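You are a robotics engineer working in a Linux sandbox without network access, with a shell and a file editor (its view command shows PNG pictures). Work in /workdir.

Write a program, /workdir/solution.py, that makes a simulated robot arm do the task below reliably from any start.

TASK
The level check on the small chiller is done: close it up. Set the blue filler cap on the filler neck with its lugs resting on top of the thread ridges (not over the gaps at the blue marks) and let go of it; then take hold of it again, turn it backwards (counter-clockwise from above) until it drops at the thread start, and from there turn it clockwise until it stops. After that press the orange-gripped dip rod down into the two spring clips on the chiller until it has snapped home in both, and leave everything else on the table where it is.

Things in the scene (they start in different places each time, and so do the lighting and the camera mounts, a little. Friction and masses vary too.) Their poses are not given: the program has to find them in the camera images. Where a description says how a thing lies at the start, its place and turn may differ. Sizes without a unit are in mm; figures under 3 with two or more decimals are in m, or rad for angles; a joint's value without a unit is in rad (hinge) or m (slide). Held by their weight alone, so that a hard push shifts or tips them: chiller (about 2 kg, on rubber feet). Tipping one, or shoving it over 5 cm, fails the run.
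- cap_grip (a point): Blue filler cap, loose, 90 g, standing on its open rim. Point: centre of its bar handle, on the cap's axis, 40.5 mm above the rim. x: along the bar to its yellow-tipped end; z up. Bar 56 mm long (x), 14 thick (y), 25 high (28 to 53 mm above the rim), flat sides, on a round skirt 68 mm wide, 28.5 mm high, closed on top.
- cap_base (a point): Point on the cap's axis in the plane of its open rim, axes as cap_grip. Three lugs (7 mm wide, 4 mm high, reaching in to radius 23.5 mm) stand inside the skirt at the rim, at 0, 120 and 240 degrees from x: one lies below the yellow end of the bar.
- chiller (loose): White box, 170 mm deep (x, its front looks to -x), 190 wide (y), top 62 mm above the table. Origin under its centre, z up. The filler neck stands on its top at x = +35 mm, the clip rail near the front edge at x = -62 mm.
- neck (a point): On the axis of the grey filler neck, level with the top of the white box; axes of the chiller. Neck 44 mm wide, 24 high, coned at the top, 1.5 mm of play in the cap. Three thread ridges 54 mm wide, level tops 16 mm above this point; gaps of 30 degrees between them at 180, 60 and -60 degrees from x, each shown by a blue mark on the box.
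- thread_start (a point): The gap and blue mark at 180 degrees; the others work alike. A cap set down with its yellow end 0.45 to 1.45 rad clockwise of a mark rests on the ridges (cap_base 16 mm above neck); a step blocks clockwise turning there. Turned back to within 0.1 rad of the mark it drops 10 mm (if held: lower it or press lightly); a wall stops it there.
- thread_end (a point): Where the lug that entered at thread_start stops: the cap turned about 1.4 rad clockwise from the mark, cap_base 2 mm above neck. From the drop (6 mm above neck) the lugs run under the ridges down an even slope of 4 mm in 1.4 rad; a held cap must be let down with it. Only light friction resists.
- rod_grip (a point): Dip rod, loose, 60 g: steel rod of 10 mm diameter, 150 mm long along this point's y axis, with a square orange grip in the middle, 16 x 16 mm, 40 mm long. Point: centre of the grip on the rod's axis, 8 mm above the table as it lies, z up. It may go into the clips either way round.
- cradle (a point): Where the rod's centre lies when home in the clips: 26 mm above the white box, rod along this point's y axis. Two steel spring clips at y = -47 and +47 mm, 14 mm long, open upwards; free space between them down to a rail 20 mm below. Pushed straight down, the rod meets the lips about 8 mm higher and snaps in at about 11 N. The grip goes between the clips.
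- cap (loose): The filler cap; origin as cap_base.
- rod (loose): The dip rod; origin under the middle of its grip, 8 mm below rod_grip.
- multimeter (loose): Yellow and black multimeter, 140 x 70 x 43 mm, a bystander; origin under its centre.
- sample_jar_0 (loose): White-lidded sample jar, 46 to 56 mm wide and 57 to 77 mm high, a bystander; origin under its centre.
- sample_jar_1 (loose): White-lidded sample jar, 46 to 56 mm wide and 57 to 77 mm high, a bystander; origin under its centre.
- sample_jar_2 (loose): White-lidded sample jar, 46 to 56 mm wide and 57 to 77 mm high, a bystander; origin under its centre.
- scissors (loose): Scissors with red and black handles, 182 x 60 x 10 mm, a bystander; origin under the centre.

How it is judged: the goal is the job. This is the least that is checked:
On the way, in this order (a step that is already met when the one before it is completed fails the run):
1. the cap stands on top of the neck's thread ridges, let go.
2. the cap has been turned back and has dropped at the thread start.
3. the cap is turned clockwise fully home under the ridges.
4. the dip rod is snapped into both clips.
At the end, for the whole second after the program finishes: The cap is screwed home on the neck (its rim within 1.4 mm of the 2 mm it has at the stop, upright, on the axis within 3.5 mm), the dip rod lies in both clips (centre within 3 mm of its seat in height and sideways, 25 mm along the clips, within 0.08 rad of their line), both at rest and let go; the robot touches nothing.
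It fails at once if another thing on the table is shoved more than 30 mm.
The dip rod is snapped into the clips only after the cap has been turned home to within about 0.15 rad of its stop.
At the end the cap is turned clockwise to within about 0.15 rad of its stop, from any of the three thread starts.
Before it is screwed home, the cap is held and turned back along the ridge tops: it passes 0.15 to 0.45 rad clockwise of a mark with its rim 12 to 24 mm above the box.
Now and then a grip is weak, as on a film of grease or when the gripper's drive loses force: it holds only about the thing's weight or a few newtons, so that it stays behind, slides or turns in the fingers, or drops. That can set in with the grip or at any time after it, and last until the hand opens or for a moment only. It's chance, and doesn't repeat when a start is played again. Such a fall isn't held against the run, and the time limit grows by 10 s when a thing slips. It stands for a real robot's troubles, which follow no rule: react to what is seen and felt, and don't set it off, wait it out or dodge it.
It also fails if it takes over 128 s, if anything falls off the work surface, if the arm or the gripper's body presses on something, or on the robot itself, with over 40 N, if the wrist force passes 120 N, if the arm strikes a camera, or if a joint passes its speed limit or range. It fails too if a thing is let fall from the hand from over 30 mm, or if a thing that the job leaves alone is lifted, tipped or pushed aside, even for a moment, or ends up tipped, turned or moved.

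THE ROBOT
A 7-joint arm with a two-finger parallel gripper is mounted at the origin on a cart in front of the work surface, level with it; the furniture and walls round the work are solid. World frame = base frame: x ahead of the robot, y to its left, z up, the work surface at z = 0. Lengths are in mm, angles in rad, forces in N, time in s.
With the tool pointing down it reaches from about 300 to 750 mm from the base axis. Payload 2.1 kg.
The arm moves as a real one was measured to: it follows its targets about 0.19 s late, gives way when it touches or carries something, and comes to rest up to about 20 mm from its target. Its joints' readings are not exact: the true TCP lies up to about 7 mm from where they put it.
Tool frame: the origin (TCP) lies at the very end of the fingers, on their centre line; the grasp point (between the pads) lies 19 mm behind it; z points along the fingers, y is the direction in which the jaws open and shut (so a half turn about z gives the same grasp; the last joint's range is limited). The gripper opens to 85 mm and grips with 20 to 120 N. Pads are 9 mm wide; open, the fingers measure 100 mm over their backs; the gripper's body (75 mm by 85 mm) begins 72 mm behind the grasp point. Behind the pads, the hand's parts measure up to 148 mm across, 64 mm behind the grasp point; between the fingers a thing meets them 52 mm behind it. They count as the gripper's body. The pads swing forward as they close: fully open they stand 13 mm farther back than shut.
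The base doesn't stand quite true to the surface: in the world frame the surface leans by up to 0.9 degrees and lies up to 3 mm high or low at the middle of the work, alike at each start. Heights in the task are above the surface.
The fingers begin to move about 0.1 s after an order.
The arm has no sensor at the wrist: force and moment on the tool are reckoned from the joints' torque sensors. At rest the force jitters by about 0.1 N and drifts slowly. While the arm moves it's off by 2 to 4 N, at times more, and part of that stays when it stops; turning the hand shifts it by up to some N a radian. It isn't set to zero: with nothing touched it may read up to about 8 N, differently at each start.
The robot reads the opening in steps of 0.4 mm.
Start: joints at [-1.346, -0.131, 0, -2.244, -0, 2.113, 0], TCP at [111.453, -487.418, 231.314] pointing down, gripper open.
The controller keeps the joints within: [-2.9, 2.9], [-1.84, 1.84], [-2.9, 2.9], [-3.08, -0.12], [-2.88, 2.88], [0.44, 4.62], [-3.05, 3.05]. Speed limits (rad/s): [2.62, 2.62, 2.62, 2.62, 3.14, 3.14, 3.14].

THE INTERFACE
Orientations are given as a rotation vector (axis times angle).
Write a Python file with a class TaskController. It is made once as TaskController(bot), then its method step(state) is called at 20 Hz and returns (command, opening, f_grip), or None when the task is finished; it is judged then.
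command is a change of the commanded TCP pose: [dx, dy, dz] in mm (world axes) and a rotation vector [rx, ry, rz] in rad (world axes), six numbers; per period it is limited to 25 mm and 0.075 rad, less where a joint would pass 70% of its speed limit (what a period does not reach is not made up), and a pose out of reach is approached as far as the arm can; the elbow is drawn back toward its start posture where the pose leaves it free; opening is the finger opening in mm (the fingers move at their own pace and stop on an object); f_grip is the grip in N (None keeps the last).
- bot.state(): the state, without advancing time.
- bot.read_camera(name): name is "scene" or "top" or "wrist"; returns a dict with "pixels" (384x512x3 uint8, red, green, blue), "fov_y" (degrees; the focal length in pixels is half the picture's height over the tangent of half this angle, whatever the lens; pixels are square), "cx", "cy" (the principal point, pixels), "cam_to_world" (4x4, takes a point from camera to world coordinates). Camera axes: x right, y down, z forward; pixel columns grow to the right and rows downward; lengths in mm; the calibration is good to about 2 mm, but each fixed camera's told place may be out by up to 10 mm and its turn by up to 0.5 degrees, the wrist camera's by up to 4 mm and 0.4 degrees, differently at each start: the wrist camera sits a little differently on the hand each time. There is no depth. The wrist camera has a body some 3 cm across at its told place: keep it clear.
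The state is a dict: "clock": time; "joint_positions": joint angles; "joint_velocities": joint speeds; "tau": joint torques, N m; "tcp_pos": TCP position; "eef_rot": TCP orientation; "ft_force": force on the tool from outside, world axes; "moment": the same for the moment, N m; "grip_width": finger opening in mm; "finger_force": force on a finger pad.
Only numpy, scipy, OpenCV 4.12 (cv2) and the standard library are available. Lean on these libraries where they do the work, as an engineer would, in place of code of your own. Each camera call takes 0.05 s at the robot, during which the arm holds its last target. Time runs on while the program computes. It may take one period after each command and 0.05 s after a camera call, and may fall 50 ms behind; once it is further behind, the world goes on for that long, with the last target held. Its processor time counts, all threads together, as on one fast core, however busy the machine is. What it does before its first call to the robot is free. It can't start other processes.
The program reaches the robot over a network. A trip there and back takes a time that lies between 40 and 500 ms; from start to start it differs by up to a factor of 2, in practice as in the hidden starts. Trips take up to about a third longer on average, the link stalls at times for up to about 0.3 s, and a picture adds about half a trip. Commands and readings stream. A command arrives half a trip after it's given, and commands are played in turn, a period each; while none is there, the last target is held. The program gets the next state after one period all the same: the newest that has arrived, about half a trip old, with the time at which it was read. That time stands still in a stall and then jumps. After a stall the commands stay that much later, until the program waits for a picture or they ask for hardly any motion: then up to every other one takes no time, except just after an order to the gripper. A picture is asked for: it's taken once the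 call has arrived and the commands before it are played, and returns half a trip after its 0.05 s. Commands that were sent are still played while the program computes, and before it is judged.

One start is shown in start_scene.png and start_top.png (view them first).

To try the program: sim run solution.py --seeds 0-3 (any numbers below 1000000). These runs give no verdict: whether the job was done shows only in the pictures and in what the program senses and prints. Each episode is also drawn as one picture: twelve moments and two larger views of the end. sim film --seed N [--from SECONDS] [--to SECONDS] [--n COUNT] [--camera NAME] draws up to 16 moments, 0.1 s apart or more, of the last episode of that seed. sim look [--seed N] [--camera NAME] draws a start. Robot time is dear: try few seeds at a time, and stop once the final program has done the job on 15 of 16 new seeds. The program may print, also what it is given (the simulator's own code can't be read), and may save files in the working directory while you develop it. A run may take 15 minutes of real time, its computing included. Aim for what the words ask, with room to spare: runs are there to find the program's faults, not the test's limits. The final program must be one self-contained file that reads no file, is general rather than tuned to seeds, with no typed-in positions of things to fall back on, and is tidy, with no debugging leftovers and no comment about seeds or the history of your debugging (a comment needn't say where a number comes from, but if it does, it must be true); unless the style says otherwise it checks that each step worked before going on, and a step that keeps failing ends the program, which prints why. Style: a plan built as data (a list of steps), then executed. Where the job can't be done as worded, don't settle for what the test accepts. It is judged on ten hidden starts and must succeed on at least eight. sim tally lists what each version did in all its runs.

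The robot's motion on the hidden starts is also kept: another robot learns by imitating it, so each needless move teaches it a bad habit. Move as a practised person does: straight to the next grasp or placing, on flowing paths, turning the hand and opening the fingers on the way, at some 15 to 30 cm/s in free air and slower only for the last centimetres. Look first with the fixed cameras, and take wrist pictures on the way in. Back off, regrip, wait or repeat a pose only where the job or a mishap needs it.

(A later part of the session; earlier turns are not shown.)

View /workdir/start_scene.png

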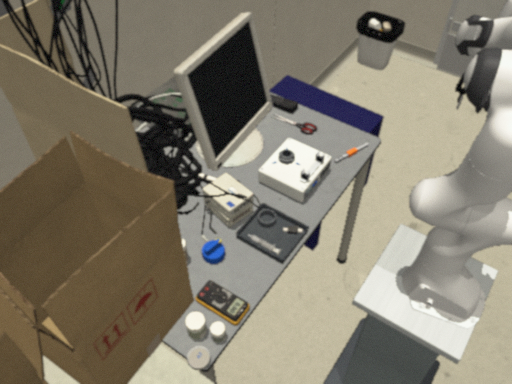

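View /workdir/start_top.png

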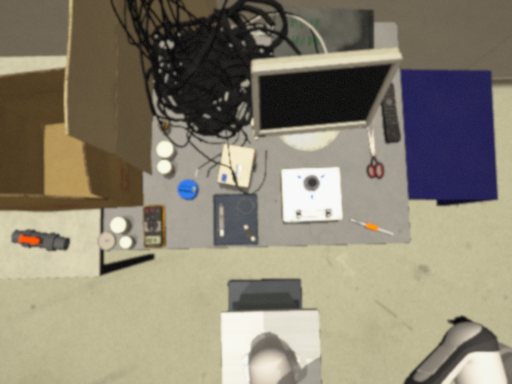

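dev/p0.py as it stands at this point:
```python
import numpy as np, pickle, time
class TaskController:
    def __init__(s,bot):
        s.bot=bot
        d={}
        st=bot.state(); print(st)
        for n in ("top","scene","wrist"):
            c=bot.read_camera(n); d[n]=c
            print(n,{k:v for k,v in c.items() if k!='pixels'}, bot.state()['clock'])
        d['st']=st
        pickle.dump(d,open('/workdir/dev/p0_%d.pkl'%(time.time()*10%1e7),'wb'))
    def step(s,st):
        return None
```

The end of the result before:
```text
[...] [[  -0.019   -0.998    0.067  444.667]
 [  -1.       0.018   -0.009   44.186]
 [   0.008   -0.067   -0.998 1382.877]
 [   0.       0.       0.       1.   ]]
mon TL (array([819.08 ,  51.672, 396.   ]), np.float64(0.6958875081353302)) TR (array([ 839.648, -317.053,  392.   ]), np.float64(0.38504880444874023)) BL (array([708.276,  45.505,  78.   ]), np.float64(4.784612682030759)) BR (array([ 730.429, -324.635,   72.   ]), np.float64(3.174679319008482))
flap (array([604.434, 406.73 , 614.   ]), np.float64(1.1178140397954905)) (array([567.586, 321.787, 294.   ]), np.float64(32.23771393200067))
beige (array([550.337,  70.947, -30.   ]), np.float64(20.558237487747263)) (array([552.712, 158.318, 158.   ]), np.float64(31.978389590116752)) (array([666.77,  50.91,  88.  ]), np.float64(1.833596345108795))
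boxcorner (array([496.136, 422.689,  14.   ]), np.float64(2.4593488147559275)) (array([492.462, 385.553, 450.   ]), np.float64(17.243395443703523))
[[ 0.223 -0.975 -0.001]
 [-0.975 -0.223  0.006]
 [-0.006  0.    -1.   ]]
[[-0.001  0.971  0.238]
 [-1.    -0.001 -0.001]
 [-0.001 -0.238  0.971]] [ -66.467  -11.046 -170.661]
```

```bash
cd /workdir; (sed '/^if __name__/,$d' dev/coarse.py; cat <<'E'
import pickle,time
def down(psi): return Rot.from_euler('z',psi)*Rot.from_euler('x',np.pi)
class TaskController:
    def __init__(s,bot):
        s.bot=bot; s.log=[]; s.pics=[]; s.g=s.run(); s.open=85; s.p=np.array([111.453,-487.418,231.314]); s.psi=-1.346
    def pic(s,n,tag):
        c=s.bot.read_camera(n); s.pics.append((tag,c,len(s.log))); return View(c)
    def go(s,p,psi=None,T=None,dwell=1.0):
        p0,a0=s.p.copy(),s.psi; p=np.array(p,float); psi=a0 if psi is None else psi
        T=T or max(0.6,np.linalg.norm(p-p0)/180,abs(psi-a0)/0.7); n=int(T*20)
        for i in range(1,n+1+int(dwell*20)):
            u=min(1,i/n); u=u*u*(3-2*u); q=p0+(p-p0)*u; a=a0+(psi-a0)*u
            c=[*(q-s.p),0,0,a-s.psi]; s.p,s.psi=q,a; yield c
    def run(s):
        v=s.pic('top','top'); cap=find_cap(v)[1]; _,rod,ra,_,_=find_rod(v)[0]; _,ch,ca=find_chiller(v)[:3]
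        print(cap,rod,ra,ch,ca)
        b=np.arctan2(cap[1],cap[0])
        yield from s.go([*cap,150],b); s.pic('wrist','cap150')
        s.open=40
        yield from s.go([*cap,85],b); s.pic('wrist','cap85')
        s.open=14
        yield from s.go([*cap,150],b,dwell=0)
        ex=np.array([np.cos(ca),np.sin(ca)]); ey=np.array([-ex[1],ex[0]]); nk=ch+35*ex
        yield from s.go([*(nk-70*ey),160],ca); s.pic('wrist','neckside')
        s.open=0
        yield from s.go([*nk,140],ca); s.pic('wrist','neck')
        for d in ([3,0,0],[6,0,0],[0,0,0],[0,3,0],[0,6,0],[0,0,0],[0,0,3],[0,0,6],[0,0,0]):
            yield from s.go(np.array([*nk,140])+d,T=0.2,dwell=0.6)
        yield from s.go([*nk,140],ca+1.4); s.pic('wrist','neckrot')
        yield from s.go([*nk,140],ca-1.57); s.pic('wrist','neckrot2')
        q=ch-10*ex-50*ey
        yield from s.go([*q,120],dwell=0)
        yield from s.go([*q,80],dwell=0.5)
        yield from s.go([*q,45],T=3,dwell=0.5)
        yield from s.go([*q,150],T=2,dwell=0.3)
        s.open=40
        b=np.arctan2(rod[1],rod[0]); a=b+(ra-b+np.pi/2)%np.pi-np.pi/2
        yield from s.go([*rod,150],a); s.pic('wrist','rod150')
        yield from s.go([*rod,60],a); s.pic('wrist','rod60')
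    def step(s,st):
        s.log.append((st,s.p.copy(),s.psi,s.open))
        try: c=next(s.g)
        except StopIteration:
            pickle.dump((s.log,s.pics),open('/workdir/dev/p1.pkl','wb')); return None
        return c,s.open,40
E
) > dev/p1.py; sim run dev/p1.py --seeds 1
cat > dev/plot.py <<'E'
import cv2,numpy as np
def plot(t,rows,name='m.png',W=1800,H=200):
    out=[]
    cols=[(0,0,220),(0,150,0),(220,0,0),(0,0,0),(200,0,200)]
    for title,Y in rows:
        Y=np.asarray(Y,float).reshape(len(t),-1); im=np.full((H,W,3),255,np.uint8); lo,hi=np.nanmin(Y),np.nanmax(Y)+1e-6
        X=lambda x:(50+(x-t[0])/(t[-1]-t[0])*(W-60)); F=lambda y:H-10-(y-lo)/(hi-lo)*(H-25)
        for x in range(int(t[0])+1,int(t[-1])+1):
            cv2.line(im,(int(X(x)),0),(int(X(x)),H),(230,230,230)); cv2.putText(im,str(x),(int(X(x)),H-1),0,.35,(0,0,0))
        stp=10**np.floor(np.log10((hi-lo)/2.5)); stp*=1 if (hi-lo)/stp<9 else 2 if (hi-lo)/stp<17 else 5
        for y in np.arange(np.ceil(lo/stp)*stp,hi,stp):
            cv2.line(im,(50,int(F(y))),(W,int(F(y))),(215,215,215)); cv2.putText(im,'%.3g'%y,(0,int(F(y))),0,.4,(0,0,0))
        for k in range(Y.shape[1]): cv2.polylines(im,[np.c_[X(t),F(Y[:,k])].astype(np.int32)],0,cols[k%5],1,cv2.LINE_AA)
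        cv2.putText(im,title,(60,12),0,.5,(0,0,0)); out.append(im)
    cv2.imwrite(name,np.vstack(out))
E
python3 - <<'E'
import sys; sys.path.insert(0,'/workdir/dev')
import pickle,numpy as np,cv2
from plot import plot
from scipy.spatial.transform import Rotation as Rot
log,pics=pickle.load(open('/workdir/dev/p1.pkl','rb'))
t=np.array([l[0]['clock'] for l in log]);P=np.array([l[0]['tcp_pos'] for l in log]);C=np.array([l[1] for l in log])
er=np.array([(Rot.from_rotvec(l[0]['eef_rot'])*(Rot.from_euler('z',l[2])*Rot.from_euler('x',np.pi)).inv()).as_rotvec() for l in log])
plot(t,[('P',P),('err',np.clip(P-C,-20,20)),('rot',np.clip(er,-.06,.06)),('F',[l[0]['ft_force'] for l in log]),('M',[l[0]['moment'] for l in log]),('w',[l[0]['grip_width'] for l in log]),('dt',np.gradient(t))],'/workdir/m.png')
ims=[p[1]['pixels'][...,::-1] for p in pics[1:]]
cv2.imwrite('/workdir/m2.png',np.vstack([np.hstack(ims[:4]),np.hstack(ims[4:8])]))
E
```

View /workdir/m.png

View /workdir/m2.png

```text
seed 1: ran (46.34 s)
  peaks (forces smoothed over 0.04 s; joint_speed as a share of its limit): {'wrist_N': 20.47, 'joint_speed': 0.33}
  printed:
    [ 438.29684448 -301.42050171] [445.84560877 257.77598451] 2.9692371445653998 [ 494.93365479 -110.34500122] 0.26948641919333816
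seed 1 drawn, picture: /workdir/pics/film_3_1.png
1 run
```

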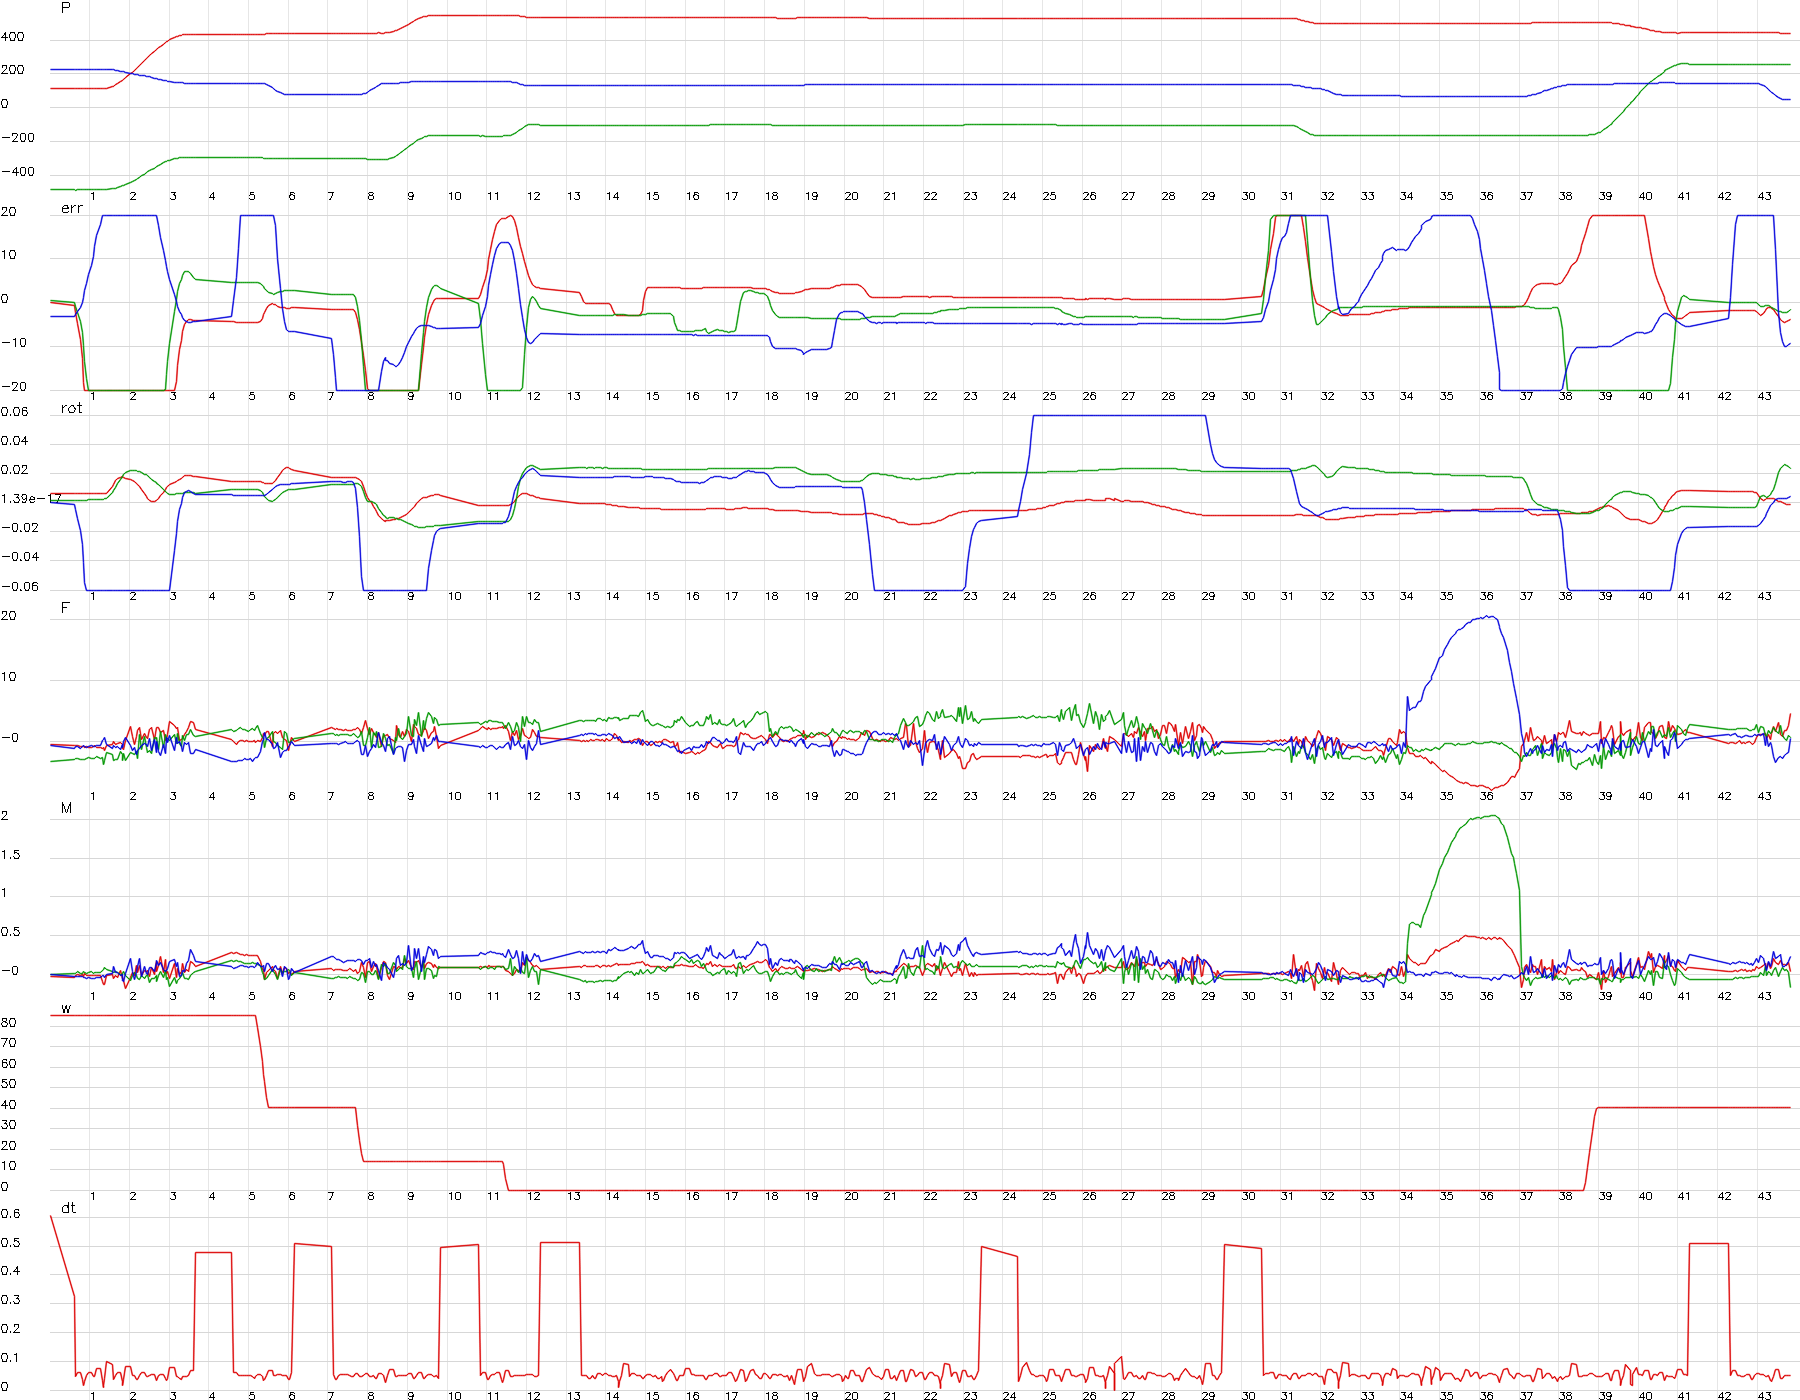

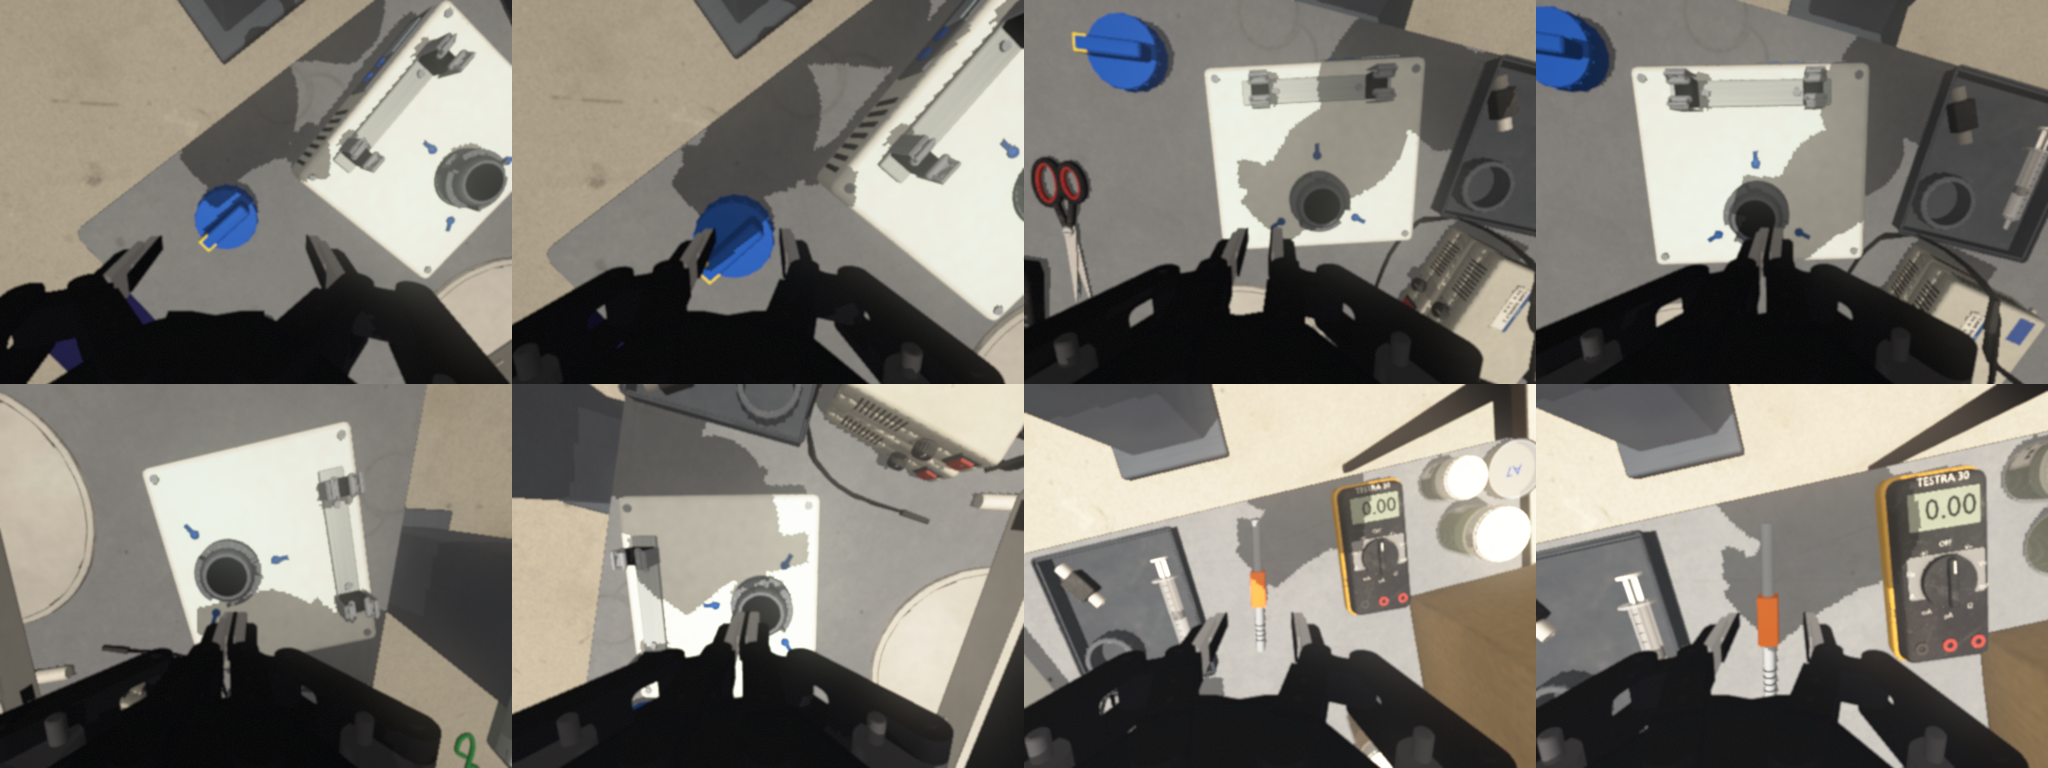

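```bash
cd /workdir; cat > dev/kin.py <<'E'
import numpy as np
from scipy.spatial.transform import Rotation as Rot
DH=[(0,333,0),(0,0,-1),(0,316,1),(82.5,0,1),(-82.5,384,-1),(0,0,1),(88,0,1)]
Q0=np.array([-1.346,-0.131,0,-2.244,0,2.113,0])
def fk(q,L=0,yaw=0):
    T=np.eye(4); Z=[];O=[]
    for (a,d,s),t in zip(DH,q):
        ca,sa=(1,0) if s==0 else (0,s); c,n=np.cos(t),np.sin(t)
        T=T@np.array([[c,-n,0,a],[n*ca,c*ca,-sa,-sa*d],[n*sa,c*sa,ca,ca*d],[0,0,0,1]]); Z.append(T[:3,2]);O.append(T[:3,3])
    p=T[:3,3]+T[:3,2]*L; Z=np.array(Z)
    return p,T[:3,:3],np.vstack([np.cross(Z,p-np.array(O)).T,Z.T])
def down(psi): return Rot.from_euler('z',psi)*Rot.from_euler('x',np.pi)
E
python3 - <<'E'
import sys; sys.path.insert(0,'/workdir/dev')
import pickle
from kin import *
from plot import plot
np.set_printoptions(precision=4,suppress=True)
log,pics=pickle.load(open('/workdir/dev/p1.pkl','rb'))
for l in log[::150]:
    p,R,J=fk(l[0]['joint_positions']); print(R.T@(l[0]['tcp_pos']-p),(Rot.from_matrix(R).inv()*Rot.from_rotvec(l[0]['eef_rot'])).as_rotvec())
L=(R.T@(l[0]['tcp_pos']-p))[2]
print(fk(Q0,L)[:2])
t=np.array([l[0]['clock'] for l in log]);Q=np.array([l[0]['joint_positions'] for l in log])
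q=Q0.copy();QD=[]
for l in log:
    for it in range(3):
        p,R,J=fk(q,L); e=np.r_[l[1]-p,(down(l[2])*Rot.from_matrix(R).inv()).as_rotvec()]
        Jp=np.linalg.pinv(J); q=q+Jp@e+(0.05*(np.eye(7)-Jp@J)@(Q0-q) if it==0 else 0)
    QD.append(q)
QD=np.array(QD)
plot(t,[(f'q{i+1}',np.c_[Q[:,i],QD[:,i]]) for i in range(7)],'/workdir/m2.png')
D=13
plot(t[D:],[(f'q{i+1}',np.clip(Q[D:,i]-QD[:-D,i],-.05,.05)) for i in range(7)],'/workdir/m.png')
E
```

View /workdir/m2.png

```text
[  0.     -0.    298.426] [ 0.  0. -0.]
[  0.     -0.    298.426] [0. 0. 0.]
[  0.     -0.    298.426] [0. 0. 0.]
[  0.     -0.    298.426] [0. 0. 0.]
[ -0.     -0.    298.426] [ 0. -0.  0.]
(array([ 111.4565, -487.4312,  231.1568]), array([[ 0.2229, -0.9748, -0.    ],
       [-0.9748, -0.2229,  0.    ],
       [-0.    ,  0.    , -1.    ]]))
```

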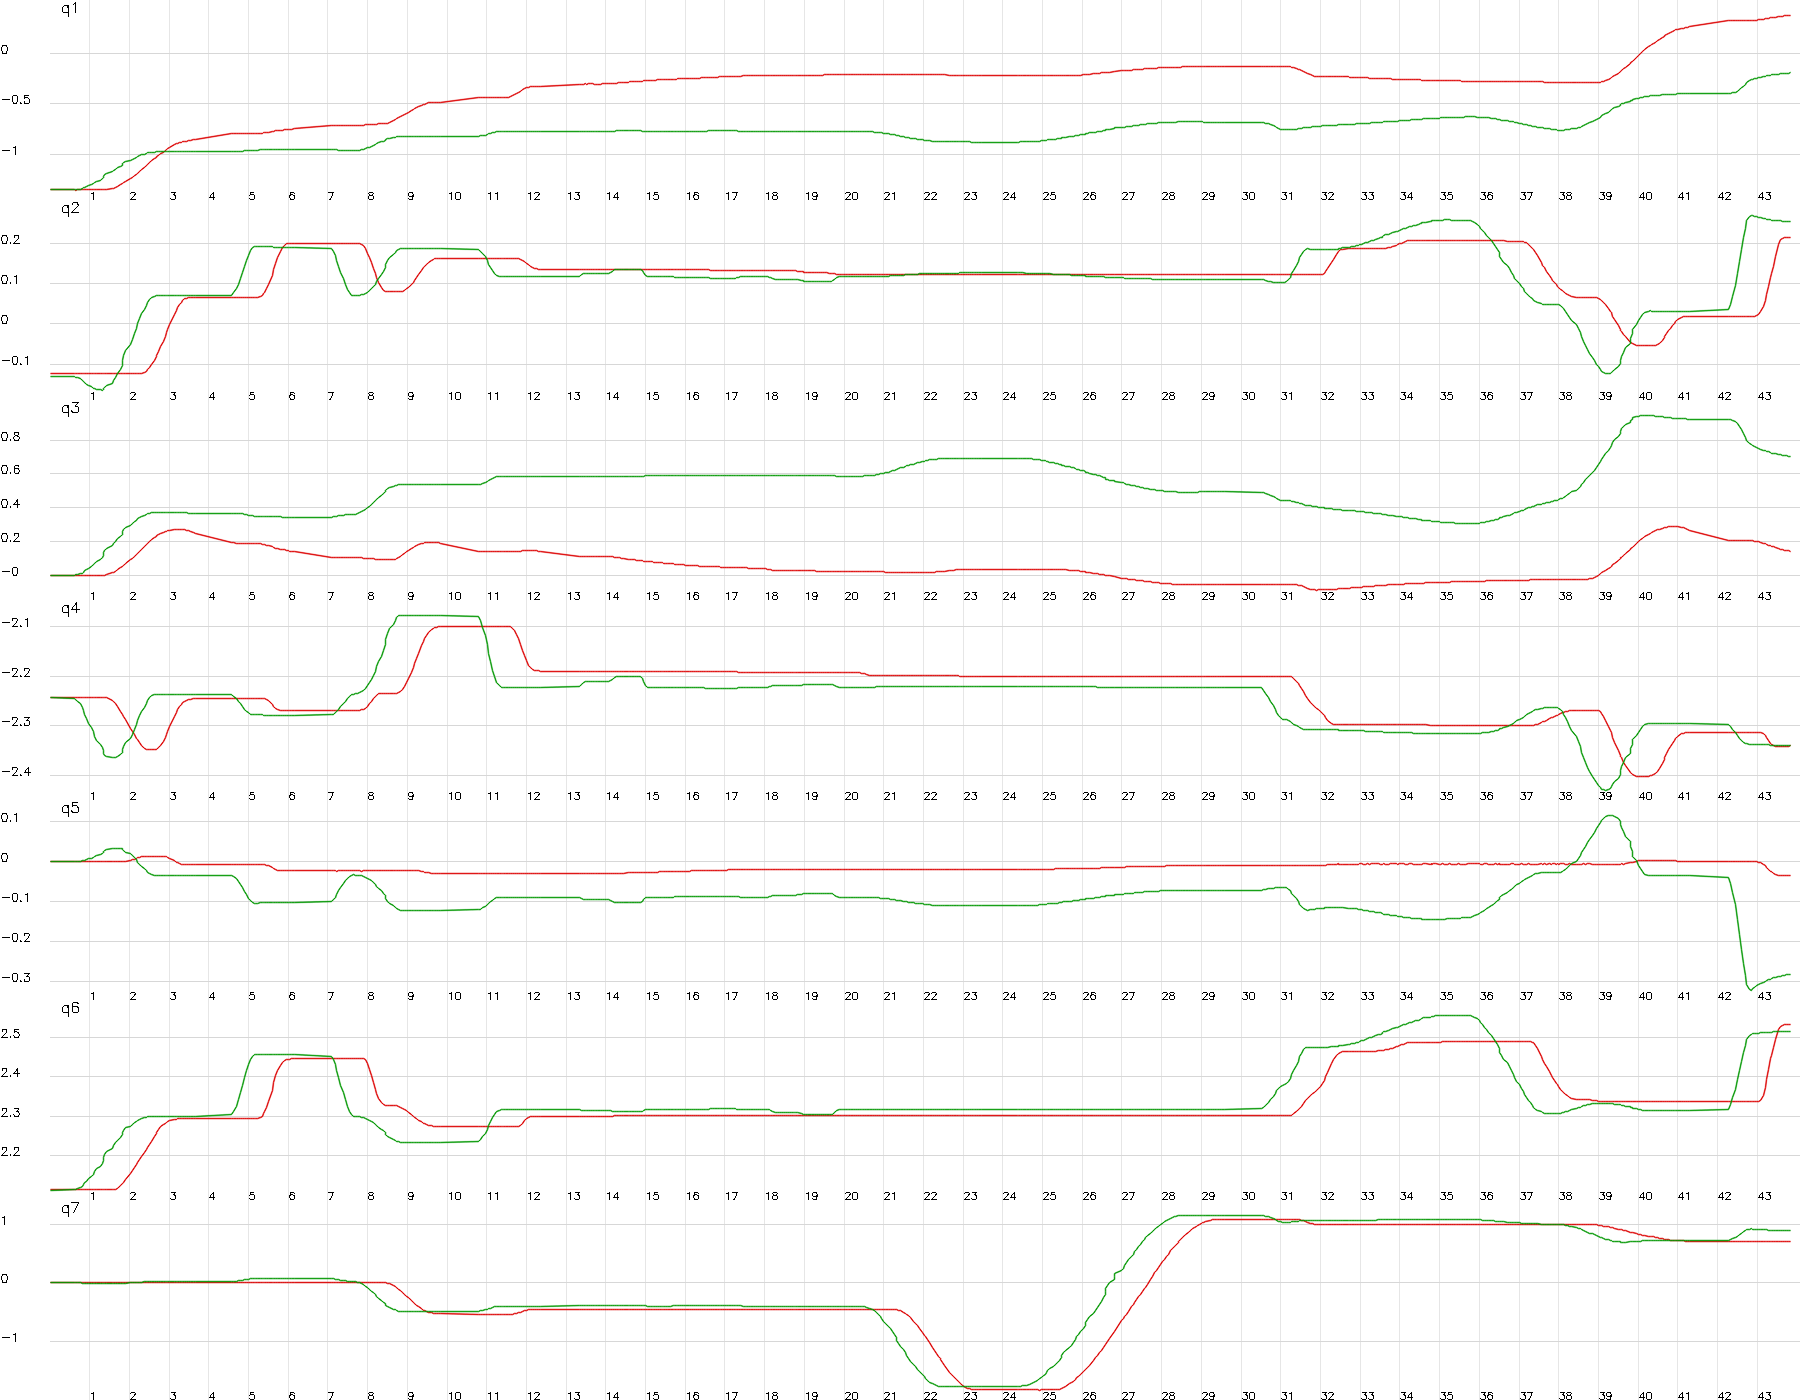

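```bash
cd /workdir; cat > dev/fit1.py <<'E'
import sys; sys.path.insert(0,'/workdir/dev')
import pickle
from kin import *
from plot import plot
np.set_printoptions(precision=4,suppress=True,linewidth=160)
log,pics=pickle.load(open('/workdir/dev/p1.pkl','rb'))
L=298.426
t=np.array([l[0]['clock'] for l in log]);Q=np.array([l[0]['joint_positions'] for l in log]);V=np.array([l[0]['joint_velocities'] for l in log])
C=np.array([[*l[1],l[2]] for l in log]);F=np.array([l[0]['ft_force'] for l in log])
D=10
E=[];W=[];Js=[];X=[]
gap=np.r_[0,np.diff(t)]>0.3
for k in range(len(t)):
    j=max(0,k-D)
    g=np.nonzero(gap[j:k+1])[0]
    if len(g): j=j+g[-1]-1+1
    p,R,J=fk(Q[k],L); e=np.r_[C[j,:3]-p,(down(C[j,3])*Rot.from_matrix(R).inv()).as_rotvec()]
    J=J.copy();J[:3]/=1000;e[:3]/=1000
    eq=np.linalg.pinv(J)@e; E.append(eq);Js.append(J);X.append(e)
E=np.array(E);Js=np.array(Js);X=np.array(X)
Kq=np.array([40,30,50,25,35,25,10.])
for kx in (400,):
    Kx=np.array([kx]*3+[15]*3)
    T=E*Kq+np.einsum('nij,ni->nj',Js,X*Kx)-V*np.array([4,6,5,5,3,2,1])-np.einsum('nij,ni->nj',Js,np.einsum('nij,nj->ni',Js,V)*[37,37,37,2,2,2])
plot(t,[(f'q{i+1}',np.c_[np.clip(T[:,i],-4,4),np.clip(V[:,i]*50,-1,1)]) for i in range(7)],'/workdir/m.png')
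J=Js[560];K=np.diag(Kq)+J.T@np.diag(Kx)@J;Cc=J@np.linalg.inv(K)@J.T;print(Cc*1000)
k=np.argmax(F[:,2]);print(log[k][0],X[k],T[k],Js[k].T@np.r_[F[k],0,0,0])
print(log[k-45][0]['tau'])
E
python3 dev/fit1.py
```

View /workdir/m.png

```text
[[ 1.7214  0.1058  0.4038 -0.681  -2.7247  0.3963]
 [ 0.1058  2.0107 -0.1278  0.9883  0.604   1.0993]
 [ 0.4038 -0.1278  1.6823 -0.3804 -1.6051 -0.0054]
 [-0.681   0.9883 -0.3804  8.4766  1.652  -3.7117]
 [-2.7247  0.604  -1.6051  1.652  14.0374  1.6148]
 [ 0.3963  1.0993 -0.0054 -3.7117  1.6148 44.1915]]
{'clock': 36.1833, 'joint_positions': array([-0.2783,  0.2061, -0.033 , -2.2993, -0.0053,  2.4894,  1.0001]), 'joint_velocities': array([-0.0066, -0.0005,  0.0058, -0.0003,  0.0001,  0.0009,  0.0003]), 'tau': array([  0.6833, -27.7359,   2.4121,  15.4111,   0.9193,   3.4932,  -0.3693]), 'tcp_pos': array([ 497.4169, -162.1491,   65.8321]), 'eef_rot': array([ 2.4831, -1.9004, -0.0181]), 'ft_force': array([-7.424 , -0.1571, 20.667 ]), 'moment': array([ 0.446 ,  2.0343, -0.0597]), 'finger_force': 9.569908676075016, 'grip_width': 0.0} [ 0.0012  0.0009 -0.0208  0.0047 -0.0181  0.006 ] [ 0.1582  5.1432  0.6478 -3.2215  0.6475  1.4615 -0.2876] [-1.2819 -8.9096 -1.4561  3.8722 -0.2882 -0.3896  0.    ]
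[  0.4187 -34.464    1.8642  19.1233   1.1409   3.049   -0.306 ]
```

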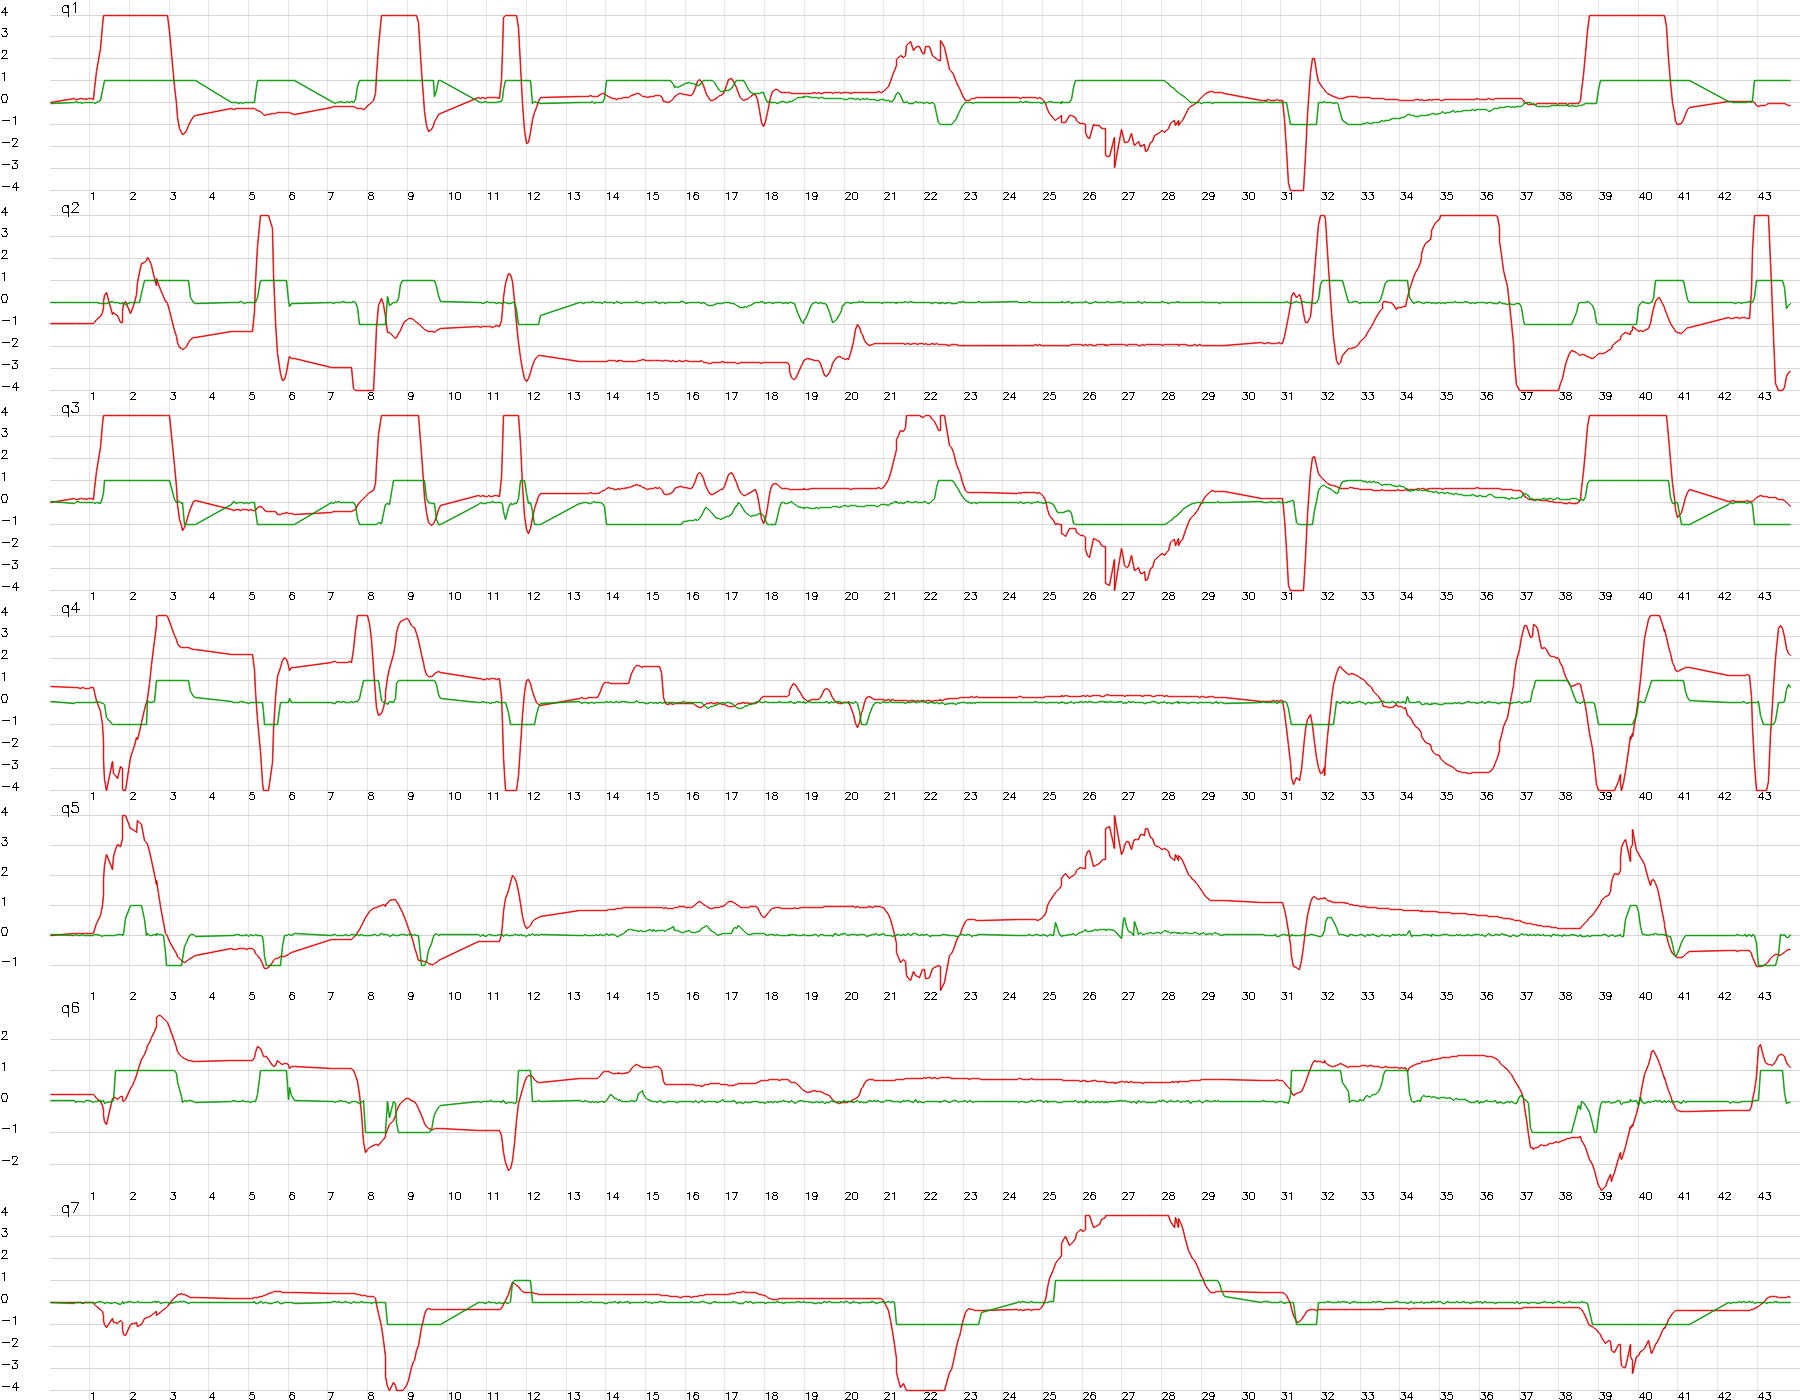

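```bash
cd /workdir; which gcc g++ cc; cat > dev/model.py <<'E'
import sys; sys.path.insert(0,'/workdir/dev')
import pickle
from kin import *
L=298.426
MS=[4.97,0.647,3.229,3.588,1.226,1.667,0.7355]
CM=np.array([(0.003875,0.002081,-0.04762),(-0.003141,-0.02872,0.003495),(0.027518,0.039252,-0.066502),(-0.05317,0.104419,0.027454),(-0.011953,0.041065,-0.038437),(0.060149,-0.014117,-0.010517),(0.010517,-0.004252,0.061597)])
IN=[0.01,0.015,0.025,0.025,0.025,0.004,0.008]
def dyn(q):
    T=np.eye(4);Z=[];O=[];M=np.zeros((7,7));G=np.zeros(7)
    for i,((a,d,s),t) in enumerate(zip(DH,q)):
        a/=1e3;d/=1e3
        ca,sa=(1,0) if s==0 else (0,s); c,n=np.cos(t),np.sin(t)
        T=T@np.array([[c,-n,0,a],[n*ca,c*ca,-sa,-sa*d],[n*sa,c*sa,ca,ca*d],[0,0,0,1]]); Z.append(T[:3,2]);O.append(T[:3,3])
        for m,cm,I in [(MS[i],CM[i],IN[i])]+([(1.1,np.array([0,0,.16]),.003)] if i==6 else []):
            p=T[:3,3]+T[:3,:3]@cm; Jv=np.zeros((3,7));Jw=np.zeros((3,7)); Jv[:,:i+1]=np.cross(Z,p-np.array(O)).T; Jw[:,:i+1]=np.array(Z).T
            M+=m*Jv.T@Jv+I*Jw.T@Jw; G+=9.81*m*Jv[2]
    return M,G
def ik_step(q,p,R,kn):
    for it in range(2):
        p0,R0,J=fk(q,L); e=np.r_[(p-p0)/1e3,(R*Rot.from_matrix(R0).inv()).as_rotvec()]; J=J.copy();J[:3]/=1e3
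        Jp=np.linalg.pinv(J); q=q+Jp@e
        if it==0: q=q+(np.eye(7)-Jp@J)[:,2]*(-kn*q[2])
    return q
E
cat > dev/fit2.py <<'E'
from model import *
from plot import plot
from scipy.optimize import least_squares
np.set_printoptions(precision=3,suppress=True,linewidth=160)
log,pics=pickle.load(open('/workdir/dev/p1.pkl','rb'))
t=np.array([l[0]['clock'] for l in log]);Q=np.array([l[0]['joint_positions'] for l in log])
best=None
for kn in (0.02,0.03,0.04,0.05,0.07):
    q=Q0.copy();QD=[]
    for l in log: q=ik_step(q,l[1],down(l[2]),kn);QD.append(q)
    QD=np.array(QD); e=np.abs(QD[:-14,2]-Q[14:,2]).mean();print(kn,e)
    if best is None or e<best[0]: best=(e,QD)
QD=best[1]
plot(t,[(f'q{i+1}',np.c_[Q[:,i],QD[:,i]]) for i in range(7)],'/workdir/m2.png')
E
cd dev; python3 fit2.py
```

View /workdir/m2.png

```text
0.02 0.03937616332589274
0.03 0.012471966164557403
0.04 0.015340125461632083
0.05 0.026417389205544296
0.07 0.04132584327873189
which: no gcc in (/usr/local/sbin:/usr/local/bin:/usr/sbin:/usr/bin:/sbin:/bin)
which: no g++ in (/usr/local/sbin:/usr/local/bin:/usr/sbin:/usr/bin:/sbin:/bin)
which: no cc in (/usr/local/sbin:/usr/local/bin:/usr/sbin:/usr/bin:/sbin:/bin)
```

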